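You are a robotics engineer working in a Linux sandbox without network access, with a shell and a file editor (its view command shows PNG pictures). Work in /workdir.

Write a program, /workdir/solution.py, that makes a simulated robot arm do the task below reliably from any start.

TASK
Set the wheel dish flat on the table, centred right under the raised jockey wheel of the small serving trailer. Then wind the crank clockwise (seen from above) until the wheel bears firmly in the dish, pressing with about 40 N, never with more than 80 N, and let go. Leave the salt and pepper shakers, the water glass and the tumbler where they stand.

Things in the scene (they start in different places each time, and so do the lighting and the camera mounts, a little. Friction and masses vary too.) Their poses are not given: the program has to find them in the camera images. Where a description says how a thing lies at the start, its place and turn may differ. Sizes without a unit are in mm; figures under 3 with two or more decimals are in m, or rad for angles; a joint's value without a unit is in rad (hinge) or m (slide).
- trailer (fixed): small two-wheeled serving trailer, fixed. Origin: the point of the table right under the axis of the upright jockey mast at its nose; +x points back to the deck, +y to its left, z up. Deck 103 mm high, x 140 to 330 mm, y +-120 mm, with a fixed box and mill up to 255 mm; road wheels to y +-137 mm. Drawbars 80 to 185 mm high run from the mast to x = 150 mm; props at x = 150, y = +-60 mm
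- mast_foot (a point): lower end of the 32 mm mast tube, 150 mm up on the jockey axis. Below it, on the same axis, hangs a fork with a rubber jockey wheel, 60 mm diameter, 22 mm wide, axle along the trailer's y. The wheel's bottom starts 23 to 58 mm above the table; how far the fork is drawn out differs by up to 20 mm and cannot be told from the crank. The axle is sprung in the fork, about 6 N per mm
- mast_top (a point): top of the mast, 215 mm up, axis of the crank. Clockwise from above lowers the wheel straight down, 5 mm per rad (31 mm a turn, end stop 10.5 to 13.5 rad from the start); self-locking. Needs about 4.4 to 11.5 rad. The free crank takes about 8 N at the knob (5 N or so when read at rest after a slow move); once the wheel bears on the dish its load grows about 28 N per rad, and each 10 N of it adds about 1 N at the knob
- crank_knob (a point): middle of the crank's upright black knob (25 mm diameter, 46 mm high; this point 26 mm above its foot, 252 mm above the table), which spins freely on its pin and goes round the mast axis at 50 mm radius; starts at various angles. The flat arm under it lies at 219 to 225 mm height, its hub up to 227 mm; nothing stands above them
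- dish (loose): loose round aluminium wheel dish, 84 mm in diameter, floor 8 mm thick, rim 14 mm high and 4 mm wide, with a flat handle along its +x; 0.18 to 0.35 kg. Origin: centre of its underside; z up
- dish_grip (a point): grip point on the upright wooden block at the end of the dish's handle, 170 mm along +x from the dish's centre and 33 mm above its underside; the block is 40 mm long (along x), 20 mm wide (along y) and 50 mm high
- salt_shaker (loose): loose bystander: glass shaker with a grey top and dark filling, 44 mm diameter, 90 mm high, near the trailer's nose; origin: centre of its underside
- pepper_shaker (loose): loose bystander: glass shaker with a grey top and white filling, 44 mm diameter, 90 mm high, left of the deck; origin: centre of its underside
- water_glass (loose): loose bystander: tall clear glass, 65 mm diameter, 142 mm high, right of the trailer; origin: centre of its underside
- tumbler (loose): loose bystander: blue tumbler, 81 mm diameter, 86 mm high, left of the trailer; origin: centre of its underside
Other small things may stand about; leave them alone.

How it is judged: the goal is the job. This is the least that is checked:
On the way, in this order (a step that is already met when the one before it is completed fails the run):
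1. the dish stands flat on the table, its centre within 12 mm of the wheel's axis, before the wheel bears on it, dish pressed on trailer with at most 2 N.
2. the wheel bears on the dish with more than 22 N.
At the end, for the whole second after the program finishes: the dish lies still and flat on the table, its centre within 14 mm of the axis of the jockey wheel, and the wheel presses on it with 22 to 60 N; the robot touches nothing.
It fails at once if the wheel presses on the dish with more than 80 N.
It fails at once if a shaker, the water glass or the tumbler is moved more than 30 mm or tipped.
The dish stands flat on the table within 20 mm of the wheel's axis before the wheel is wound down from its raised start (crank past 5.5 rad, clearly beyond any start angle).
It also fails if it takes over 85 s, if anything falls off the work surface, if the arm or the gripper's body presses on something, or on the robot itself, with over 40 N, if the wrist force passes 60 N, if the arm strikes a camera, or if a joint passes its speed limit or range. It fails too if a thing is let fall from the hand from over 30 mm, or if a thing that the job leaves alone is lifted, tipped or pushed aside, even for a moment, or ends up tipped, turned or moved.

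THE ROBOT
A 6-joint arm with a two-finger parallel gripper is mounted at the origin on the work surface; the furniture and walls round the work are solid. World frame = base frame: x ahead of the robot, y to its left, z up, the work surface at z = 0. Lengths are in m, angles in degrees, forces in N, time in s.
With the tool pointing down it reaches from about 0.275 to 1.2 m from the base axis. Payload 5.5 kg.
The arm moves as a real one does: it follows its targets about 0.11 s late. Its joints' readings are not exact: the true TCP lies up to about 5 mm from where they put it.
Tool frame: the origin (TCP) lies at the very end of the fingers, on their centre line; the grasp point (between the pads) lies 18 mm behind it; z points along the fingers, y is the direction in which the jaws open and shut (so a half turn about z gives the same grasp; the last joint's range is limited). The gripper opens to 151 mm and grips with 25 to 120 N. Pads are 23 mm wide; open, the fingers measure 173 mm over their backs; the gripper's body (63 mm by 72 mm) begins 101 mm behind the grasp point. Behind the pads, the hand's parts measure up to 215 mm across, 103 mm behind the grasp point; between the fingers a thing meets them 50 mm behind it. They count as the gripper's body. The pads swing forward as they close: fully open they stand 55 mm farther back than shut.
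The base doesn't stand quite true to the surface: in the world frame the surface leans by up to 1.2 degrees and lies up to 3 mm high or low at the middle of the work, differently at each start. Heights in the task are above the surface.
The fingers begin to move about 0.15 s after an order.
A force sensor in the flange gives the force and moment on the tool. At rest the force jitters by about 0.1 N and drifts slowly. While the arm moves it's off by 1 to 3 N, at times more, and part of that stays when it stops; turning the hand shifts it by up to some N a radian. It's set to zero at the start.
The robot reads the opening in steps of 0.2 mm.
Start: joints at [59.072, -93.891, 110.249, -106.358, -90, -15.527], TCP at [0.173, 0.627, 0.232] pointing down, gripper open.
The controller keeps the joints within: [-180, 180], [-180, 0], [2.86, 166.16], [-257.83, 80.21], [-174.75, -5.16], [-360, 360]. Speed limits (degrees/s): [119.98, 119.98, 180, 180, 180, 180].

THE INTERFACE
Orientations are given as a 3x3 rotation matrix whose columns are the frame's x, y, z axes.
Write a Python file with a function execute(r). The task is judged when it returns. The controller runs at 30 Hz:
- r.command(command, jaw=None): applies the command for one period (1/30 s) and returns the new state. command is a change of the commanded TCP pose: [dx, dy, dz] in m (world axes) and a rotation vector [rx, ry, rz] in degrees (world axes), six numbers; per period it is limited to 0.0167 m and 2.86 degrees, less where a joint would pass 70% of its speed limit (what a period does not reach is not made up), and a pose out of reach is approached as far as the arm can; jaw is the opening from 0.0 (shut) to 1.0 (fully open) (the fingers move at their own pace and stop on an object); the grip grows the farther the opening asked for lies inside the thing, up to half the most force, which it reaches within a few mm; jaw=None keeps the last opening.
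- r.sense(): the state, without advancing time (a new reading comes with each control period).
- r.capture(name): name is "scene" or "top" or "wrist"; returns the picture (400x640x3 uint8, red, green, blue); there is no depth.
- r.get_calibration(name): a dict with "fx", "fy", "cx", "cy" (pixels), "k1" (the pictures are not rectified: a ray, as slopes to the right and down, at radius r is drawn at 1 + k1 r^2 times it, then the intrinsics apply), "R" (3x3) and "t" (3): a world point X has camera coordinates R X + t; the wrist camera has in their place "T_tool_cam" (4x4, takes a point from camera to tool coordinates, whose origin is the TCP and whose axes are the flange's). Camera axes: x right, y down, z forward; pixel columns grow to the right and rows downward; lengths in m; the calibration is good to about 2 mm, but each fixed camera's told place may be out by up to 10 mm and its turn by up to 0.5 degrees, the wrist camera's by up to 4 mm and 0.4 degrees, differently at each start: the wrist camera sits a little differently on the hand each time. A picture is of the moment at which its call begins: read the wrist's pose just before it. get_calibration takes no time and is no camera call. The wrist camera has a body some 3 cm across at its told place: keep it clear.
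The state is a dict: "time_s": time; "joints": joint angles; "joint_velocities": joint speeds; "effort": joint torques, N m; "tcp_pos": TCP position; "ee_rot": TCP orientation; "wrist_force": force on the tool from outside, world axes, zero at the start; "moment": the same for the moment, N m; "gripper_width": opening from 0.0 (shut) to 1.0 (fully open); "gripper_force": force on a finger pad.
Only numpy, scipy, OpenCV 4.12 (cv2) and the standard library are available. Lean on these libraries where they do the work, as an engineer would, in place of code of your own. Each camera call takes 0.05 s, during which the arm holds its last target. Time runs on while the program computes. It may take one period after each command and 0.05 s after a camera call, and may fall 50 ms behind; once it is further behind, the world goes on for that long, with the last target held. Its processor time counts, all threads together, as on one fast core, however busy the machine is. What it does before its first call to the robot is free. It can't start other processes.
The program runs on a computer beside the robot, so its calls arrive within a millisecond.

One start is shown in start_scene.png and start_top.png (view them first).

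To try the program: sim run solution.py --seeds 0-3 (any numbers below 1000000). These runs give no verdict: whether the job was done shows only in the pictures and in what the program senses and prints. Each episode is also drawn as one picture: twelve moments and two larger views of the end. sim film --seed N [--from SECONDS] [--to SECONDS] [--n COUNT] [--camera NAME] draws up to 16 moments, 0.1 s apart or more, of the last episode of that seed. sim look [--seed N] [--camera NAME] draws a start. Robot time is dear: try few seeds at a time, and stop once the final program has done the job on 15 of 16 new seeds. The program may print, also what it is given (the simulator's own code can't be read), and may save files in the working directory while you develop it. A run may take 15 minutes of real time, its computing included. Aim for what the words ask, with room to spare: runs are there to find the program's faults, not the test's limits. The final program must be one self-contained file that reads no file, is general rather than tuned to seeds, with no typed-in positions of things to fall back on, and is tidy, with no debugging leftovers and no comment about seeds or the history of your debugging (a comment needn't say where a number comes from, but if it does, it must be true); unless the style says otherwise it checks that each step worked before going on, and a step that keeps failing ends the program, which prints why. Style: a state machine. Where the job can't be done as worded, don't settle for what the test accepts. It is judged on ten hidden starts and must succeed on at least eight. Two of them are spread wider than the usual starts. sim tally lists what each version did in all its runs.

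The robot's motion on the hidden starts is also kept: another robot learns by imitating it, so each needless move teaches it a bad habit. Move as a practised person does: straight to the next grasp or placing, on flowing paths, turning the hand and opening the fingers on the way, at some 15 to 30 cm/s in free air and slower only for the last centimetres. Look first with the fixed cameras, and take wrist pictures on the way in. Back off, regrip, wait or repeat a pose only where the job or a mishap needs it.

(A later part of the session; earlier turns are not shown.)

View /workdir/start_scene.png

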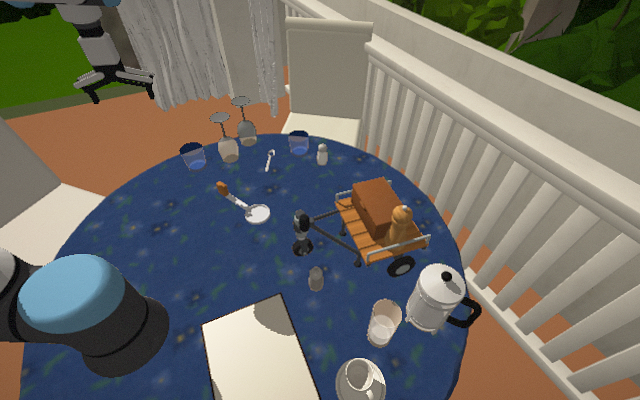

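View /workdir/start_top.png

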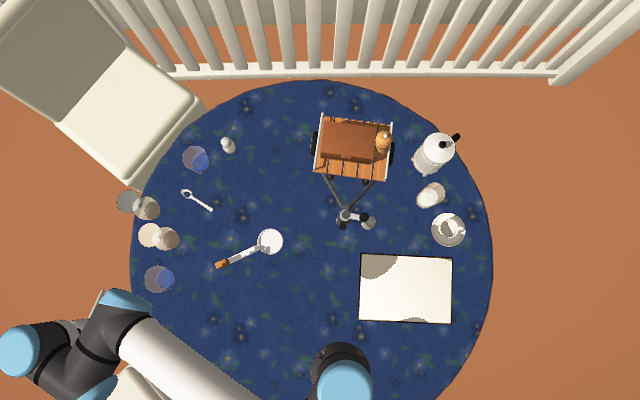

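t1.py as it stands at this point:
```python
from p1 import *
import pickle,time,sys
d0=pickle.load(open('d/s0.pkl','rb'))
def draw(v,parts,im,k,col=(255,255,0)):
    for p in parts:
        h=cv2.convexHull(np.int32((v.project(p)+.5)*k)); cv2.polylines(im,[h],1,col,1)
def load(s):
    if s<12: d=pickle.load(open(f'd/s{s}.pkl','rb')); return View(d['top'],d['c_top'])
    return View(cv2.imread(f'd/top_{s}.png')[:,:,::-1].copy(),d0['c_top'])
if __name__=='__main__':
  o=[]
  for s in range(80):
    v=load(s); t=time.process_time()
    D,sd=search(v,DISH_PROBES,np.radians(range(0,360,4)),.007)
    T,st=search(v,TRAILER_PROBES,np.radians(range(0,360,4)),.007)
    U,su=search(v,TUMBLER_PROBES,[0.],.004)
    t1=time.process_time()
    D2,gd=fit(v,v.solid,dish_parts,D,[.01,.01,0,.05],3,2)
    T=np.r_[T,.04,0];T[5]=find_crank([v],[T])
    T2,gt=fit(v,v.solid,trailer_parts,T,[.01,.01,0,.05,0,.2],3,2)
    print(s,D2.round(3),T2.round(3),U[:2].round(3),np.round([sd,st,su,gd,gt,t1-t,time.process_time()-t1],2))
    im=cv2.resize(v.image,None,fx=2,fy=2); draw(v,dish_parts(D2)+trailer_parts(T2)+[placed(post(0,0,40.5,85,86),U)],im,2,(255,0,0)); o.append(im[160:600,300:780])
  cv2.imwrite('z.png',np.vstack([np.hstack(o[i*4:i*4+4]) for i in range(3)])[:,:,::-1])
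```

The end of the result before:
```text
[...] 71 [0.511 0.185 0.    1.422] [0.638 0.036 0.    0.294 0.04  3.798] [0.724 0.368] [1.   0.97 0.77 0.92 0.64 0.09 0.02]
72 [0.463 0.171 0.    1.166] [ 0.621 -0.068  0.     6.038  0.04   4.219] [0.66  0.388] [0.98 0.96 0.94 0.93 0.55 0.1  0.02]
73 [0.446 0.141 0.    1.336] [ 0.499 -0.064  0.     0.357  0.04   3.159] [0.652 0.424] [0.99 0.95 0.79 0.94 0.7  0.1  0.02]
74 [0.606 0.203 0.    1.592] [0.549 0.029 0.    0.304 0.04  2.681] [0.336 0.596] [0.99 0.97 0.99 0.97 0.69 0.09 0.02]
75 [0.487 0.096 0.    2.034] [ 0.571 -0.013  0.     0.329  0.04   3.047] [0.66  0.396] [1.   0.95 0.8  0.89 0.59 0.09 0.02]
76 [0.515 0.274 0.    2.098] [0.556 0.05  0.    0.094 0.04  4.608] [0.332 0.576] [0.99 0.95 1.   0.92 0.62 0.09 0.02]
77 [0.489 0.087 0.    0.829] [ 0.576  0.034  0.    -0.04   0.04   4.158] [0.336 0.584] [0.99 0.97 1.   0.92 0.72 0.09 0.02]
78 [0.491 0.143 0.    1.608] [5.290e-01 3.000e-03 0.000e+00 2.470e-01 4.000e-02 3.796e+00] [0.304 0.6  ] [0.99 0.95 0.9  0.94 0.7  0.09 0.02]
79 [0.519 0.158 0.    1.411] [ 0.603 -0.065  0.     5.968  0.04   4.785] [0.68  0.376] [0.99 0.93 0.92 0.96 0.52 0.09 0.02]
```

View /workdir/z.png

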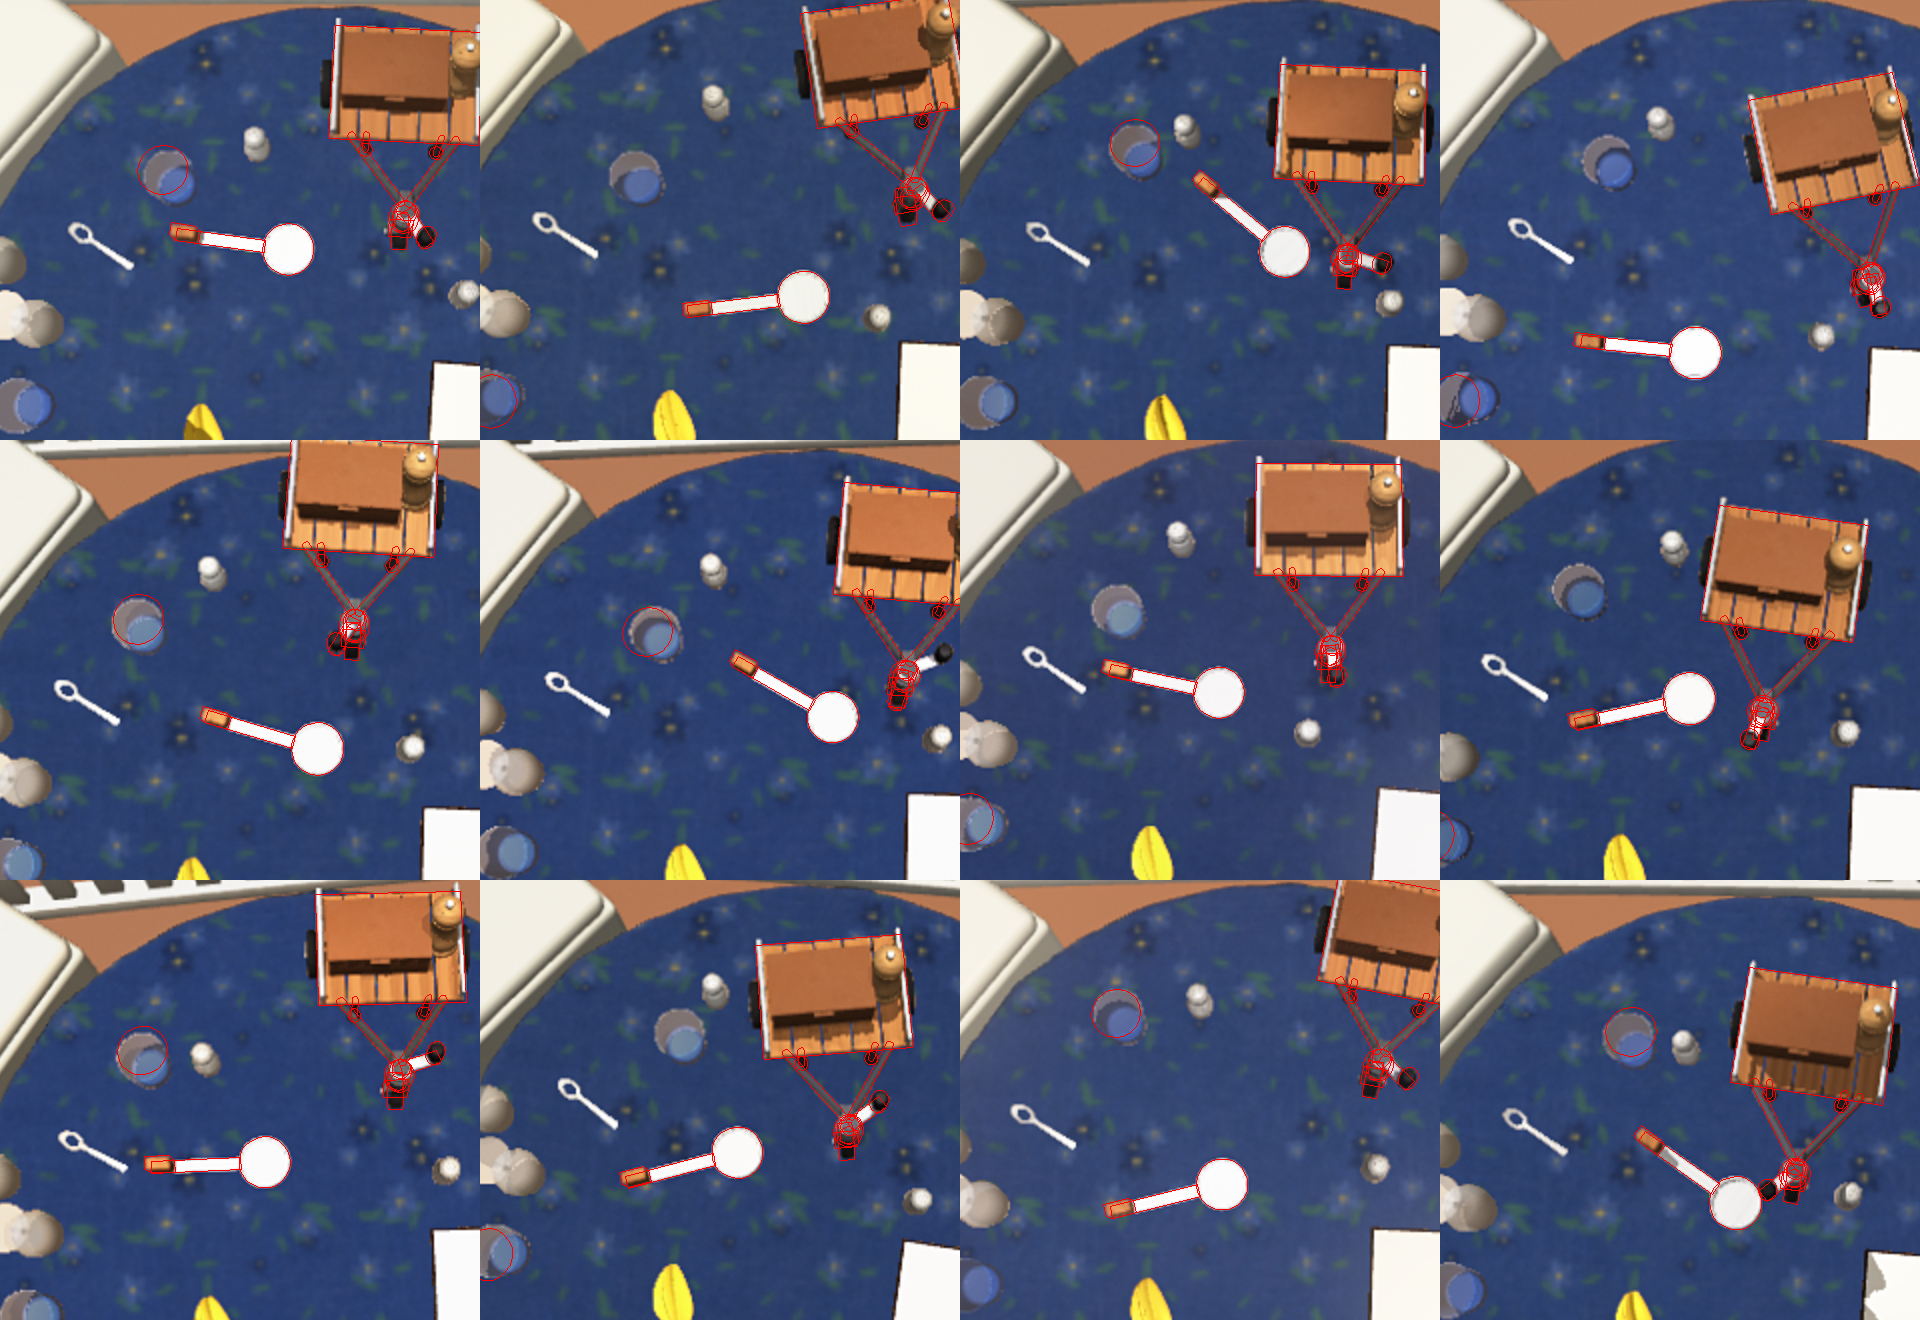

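```bash
cd /workdir; cat > t2.py <<'E'
from t1 import *
np.set_printoptions(suppress=True,linewidth=200)
L,P,C=pickle.load(open('d/ex1.pkl','rb'))
W=[View(p[3],C['wrist'],p[2]) for p in P if p[1]=='wrist']
o=[]
for i in range(7):
    v=W[i]; t=time.process_time(); D,g=fit(v,v.solid,dish_parts,[.567,.162,0,1.437] if i<6 else [.586,-.02,0,1.45],[.01,.01,.006,.03],24); print(i,D.round(4),g,time.process_time()-t)
    if i==3: im=cv2.resize(v.image,None,fx=3,fy=3); draw(v,dish_parts(D),im,3,(255,0,0)); o.append(im[400:900,150:1200])
for i in (7,8,9,10,11):
    v=W[i]; D,g=fit(v,v.solid,dish_parts,[.586,-.02,0,1.45],[.01,.01,.006,.03],24); print(i,'dish',D.round(4),g)
for i in (0,6,7,8,9,10,11):
    v=W[i]; t=time.process_time(); T,g=fit(v,v.solid,trailer_parts,[.586,-.022,0,-.052,.033,3.63],[.01,.01,.006,.03,.01,.1],20); print(i,T.round(4),g,time.process_time()-t)
    if i in(0,6,7,8): 
        im=cv2.resize((255*(v.image/255.)**.6).astype(np.uint8),None,fx=3,fy=3); draw(v,trailer_parts(T),im,3,(255,0,0)); o.append(im[{0:600,6:550,7:350,8:250}[i]:][:600,:1050])
o[0]=np.vstack([o[0],np.zeros((100,1050,3),np.uint8)]); o.append(o[0]*0)
cv2.imwrite('z.png',np.vstack([np.hstack(o[i*2:i*2+2]) for i in range(3)])[:,:,::-1])
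E
python3 t2.py
```

View /workdir/z.png

```text
0 [0.5681 0.1575 0.0095 1.4469] 0.8618421052631579 0.01576619800000001
1 [0.5675 0.1573 0.0073 1.4462] 0.8894736842105263 0.013406750999999884
2 [0.567  0.1579 0.0073 1.4453] 0.8111587982832618 0.013212007999999997
3 [0.5665 0.1584 0.0076 1.4446] 0.7564575645756457 0.01406546299999989
4 [0.569  0.1649 0.0074 1.4521] 0.6014760147601476 0.013551435000000112
5 [0.5679 0.165  0.026  1.4515] 0.6590909090909091 0.01487205200000008
6 [ 0.5893 -0.0193  0.0081  1.4501] 0.5615942028985508 0.014081255000000015
7 dish [ 0.5896 -0.0206  0.007   1.4503] 0.7604790419161677
8 dish [ 0.591  -0.0226  0.0011  1.4473] 0.859504132231405
9 dish [ 0.5927 -0.0224 -0.005   1.4474] 0.7295081967213115
10 dish [ 0.5926 -0.0214 -0.0066  1.4479] 0.7769230769230769
11 dish [ 0.5918 -0.0205 -0.0034  1.4464] 0.7284768211920529
0 [ 0.588  -0.0231  0.0111 -0.0352  0.0316  3.63  ] 0.57 0.01435987399999994
6 [ 0.5867 -0.0207  0.0071 -0.0446  0.0274  3.63  ] 0.428 0.013937626000000147
7 [ 0.5917 -0.0337 -0.0059 -0.0344  0.0205  3.5789] 0.34725274725274724 0.020119487000000102
8 [ 0.5875 -0.0262  0.0043 -0.039   0.0618  3.596 ] 0.4501347708894879 0.016238151000000034
9 [ 0.5879 -0.0265  0.0035 -0.0218  0.033   3.5644] 0.28343949044585987 0.01543006300000016
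10 [ 0.5892 -0.0245 -0.0016 -0.0365  0.0596  3.5971] 0.3333333333333333 0.013665432000000033
11 [ 0.5924 -0.023  -0.0066 -0.0361  0.0568  3.6167] 0.3475177304964539 0.014838598000000092
```

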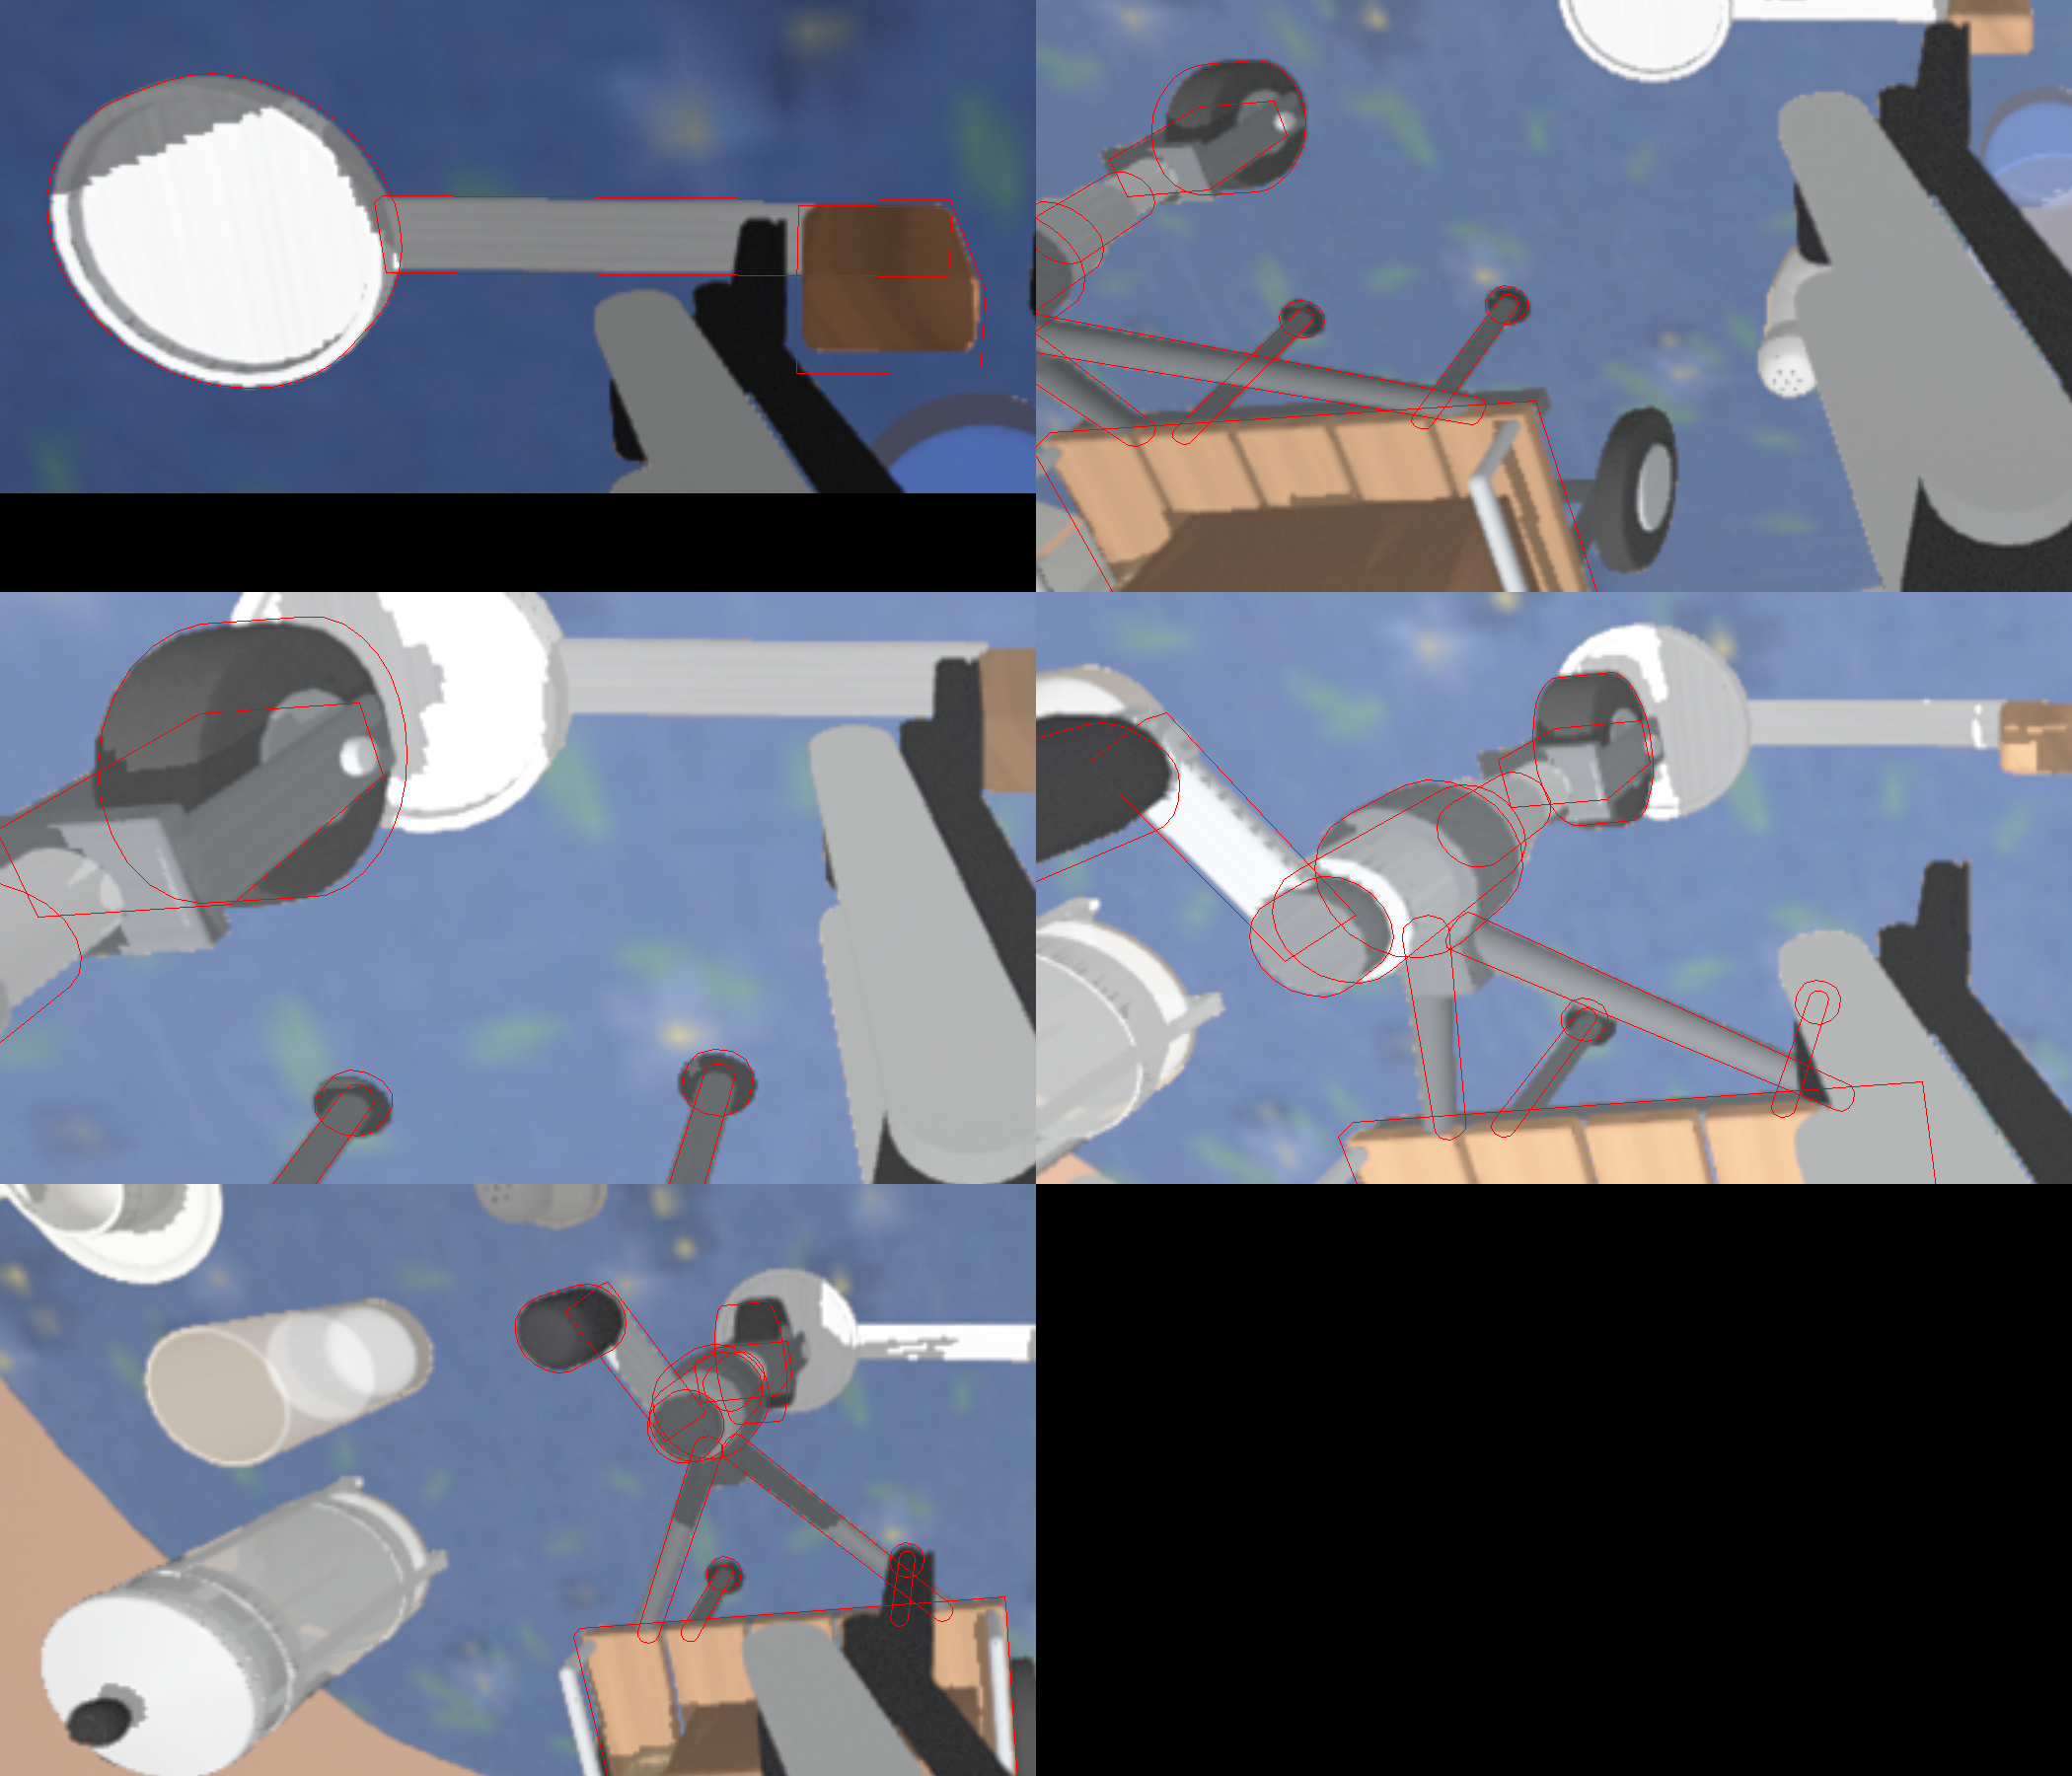

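```bash
cd /workdir; cat > t3.py <<'E'
from t1 import *
np.set_printoptions(suppress=True,linewidth=200)
L,P,C=pickle.load(open('d/ex1.pkl','rb'))
W=[View(p[3],C['wrist'],p[2]) for p in P if p[1]=='wrist']
def rod(a,b,r,n=20):
    a,b=np.array(a,float),np.array(b,float); d=(b-a)/np.linalg.norm(b-a); u=np.cross(d,[1,0,0]); u/=np.linalg.norm(u); w=np.cross(d,u)
    ring=r*unit(np.arange(n)*2*np.pi/n)@np.array([u,w]); return np.vstack([a+ring,b+ring])/1000
post=lambda x,y,r,z0,z1,n=20: rod((x,y,z0),(x,y,z1),r,n)
S=dict(x=(588,5),y=(-25,5),z=(5,5),h=(-40,20),tx=(0,15),ty=(0,15),wh=(30,5),cr=(3600,50),
 hub=(12,2),col=(22,2),c0=(165,5),c1=(190,5),inn=(11,2),d0=(80,5),bx=(20,.01),by=(5,4),bz=(178,4),ey=(85,5),ez=(86,5),br=(6,1),pr=(5,1),fr=(11,2),fh=(6,2),
 wr=(27,2),ww=(8,2),fx=(9,2),fy=(18,2),ft=(72,4),f0=(24,3),kx=(30,4),ky=(10,3),k0=(170,4),k1=(188,4),arm=(8,2),kr=(8,2),kz=(266,3),kr0=(9,2),kz0=(232,3),
 dx=(567,5),dy=(158,5),dz=(7,5),dh=(1445,20),hw=(10,1),h0=(3,2),h1=(8,2),bt=(57,2),bc=(2,1),dr0=(42,1),px=(590,5),py=(-20,5),pz=(7,5),ph=(1450,20))
N=list(S); q0=np.array([S[k][0] for k in N],float); sg=np.array([S[k][1] for k in N],float)
def body(q,late):
    s=type('o',(),dict(zip(N,q)))
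    F=[post(0,0,s.hub,215,227),post(0,0,16,150,215),post(0,0,s.col,s.c0,s.c1),post(0,0,s.inn,s.wh+s.ft,150),box((140,330),(-120,120),(s.d0,103)),box((0,s.kx),(-s.ky,s.ky),(s.k0,s.k1))]
    for e in(1,-1): F+=[rod((s.bx,s.by*e,s.bz),(150,s.ey*e,s.ez),s.br,10),post(150,60*e,s.pr,0,90,10),post(150,60*e,s.fr,0,s.fh,12)]
    F+=[x+[0,0,s.wh/1e3] for x in(np.vstack([rod((0,-11,30),(0,11,30),s.wr,28),rod((0,-s.ww,30),(0,s.ww,30),30,28)]),box((-s.fx,s.fx),(-s.fy,s.fy),(s.f0,s.ft)))]
    F+=[placed(x,np.array([0,0,0,(s.cr-s.h)/1e3])) for x in(box((0,55),(-s.arm,s.arm),(219,225)),np.vstack([post(50,0,12.5,s.kz0,s.kz),post(50,0,s.kr0,226,227),post(50,0,s.kr,271,272)]))]
    Rt=Rotation.from_rotvec([s.tx/1e3,s.ty/1e3,0]).as_matrix()
    F=[placed(x,np.array([0,0,0,s.h/1e3]))@Rt.T+np.array([s.x,s.y,s.z])/1e3 for x in F]
    c=s.bc
    D=[np.vstack([post(0,0,42,3,14,40),post(0,0,s.dr0,0,1,40)]),box((40,185),(-s.hw,s.hw),(s.h0,s.h1)),np.vstack([box((150,190),(-10+c,10-c),(8+c,s.bt-c)),box((150+c,190-c),(-10,10),(8+c,s.bt-c)),box((150+c,190-c),(-10+c,10-c),(8,s.bt))])]
    d=np.array([s.px,s.py,s.pz,s.ph] if late else [s.dx,s.dy,s.dz,s.dh])/1e3
    return F+[placed(x,np.array([0,0,0,d[3]]))@Rt.T+d[:3] for x in D]
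idx=[0,1,2,3,6,7,8,9,10,11]; q=q0.copy()
for depth in(5,4,3,2.5,2):
    E=[]
    for i in idx:
        v=W[i]; a,b,sh,at,n,_=outline(v,body(q,i>5),2)
        off=np.arange(-depth-1,depth+1.01,.5); pr=sample(v.solid,at[:,None]+off[:,None]*n[:,None],np.nan); dr=np.nan_to_num(pr[:,:-4]-pr[:,4:]); w=np.maximum(dr-.6*dr.max(1,keepdims=True),0)+1e-9
        ed=at+n*(w@off[2:-2]/w.sum(1))[:,None]; k=dr.max(1)>.6; E.append((v,i>5,a[k],b[k],sh[k],ed[k],n[k]))
    def res(x):
        B={l:np.vstack(body(x[:-1],l)) for l in(False,True)}
        return np.concatenate([((v.project(B[l][a]+sh*(B[l][b]-B[l][a]))-ed)*n).sum(1)+x[-1] for v,l,a,b,sh,ed,n in E]+[(x[:-1]-q0)/sg*.7])
    R=least_squares(res,np.r_[q,0],loss='soft_l1',f_scale=.5,x_scale=np.r_[sg,1],max_nfev=15); q=R.x[:-1]; print(np.median(abs(R.fun)),R.x[-1])
print({k:round(float(x),1) for k,x in zip(N,q)})
o=[]
for i in(3,0,6,7,8,11):
    v=W[i];im=cv2.resize((255*(v.image/255.)**.6).astype(np.uint8),None,fx=3,fy=3); draw(v,body(q,i>5),im,3,(255,0,0)); o.append(im[{3:400,0:600,6:550,7:350,8:250,11:400}[i]:][:600,{3:200,11:500}.get(i,0):][:,:950])
cv2.imwrite('z.png',np.vstack([np.hstack(o[i*2:i*2+2]) for i in range(3)])[:,:,::-1])
E
python3 t3.py
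```

View /workdir/z.png

```text
0.5770510550395388 0.32086337524785297
0.5737659565312564 0.33890144864104077
0.5622721756369252 0.3091926955460054
0.5438978547041002 0.30739379878099476
0.5363744737403734 0.29601006105005156
{'x': 589.5, 'y': -23.6, 'z': 5.8, 'h': -39.7, 'tx': 3.2, 'ty': -13.7, 'wh': 31.4, 'cr': 3600.1, 'hub': 11.4, 'col': 20.3, 'c0': 169.2, 'c1': 191.8, 'inn': 8.9, 'd0': 86.3, 'bx': 20.0, 'by': 5.6, 'bz': 181.7, 'ey': 90.1, 'ez': 86.1, 'br': 5.3, 'pr': 5.2, 'fr': 10.8, 'fh': 4.4, 'wr': 26.4, 'ww': 7.6, 'fx': 9.9, 'fy': 19.4, 'ft': 78.9, 'f0': 24.0, 'kx': 33.7, 'ky': 9.1, 'k0': 173.4, 'k1': 188.5, 'arm': 7.0, 'kr': 8.0, 'kz': 264.3, 'kr0': 10.2, 'kz0': 239.4, 'dx': 567.4, 'dy': 157.7, 'dz': 5.8, 'dh': 1442.6, 'hw': 9.8, 'h0': 3.4, 'h1': 6.4, 'bt': 48.4, 'bc': -0.3, 'dr0': 42.0, 'px': 589.9, 'py': -21.0, 'pz': 4.5, 'ph': 1443.7}
```

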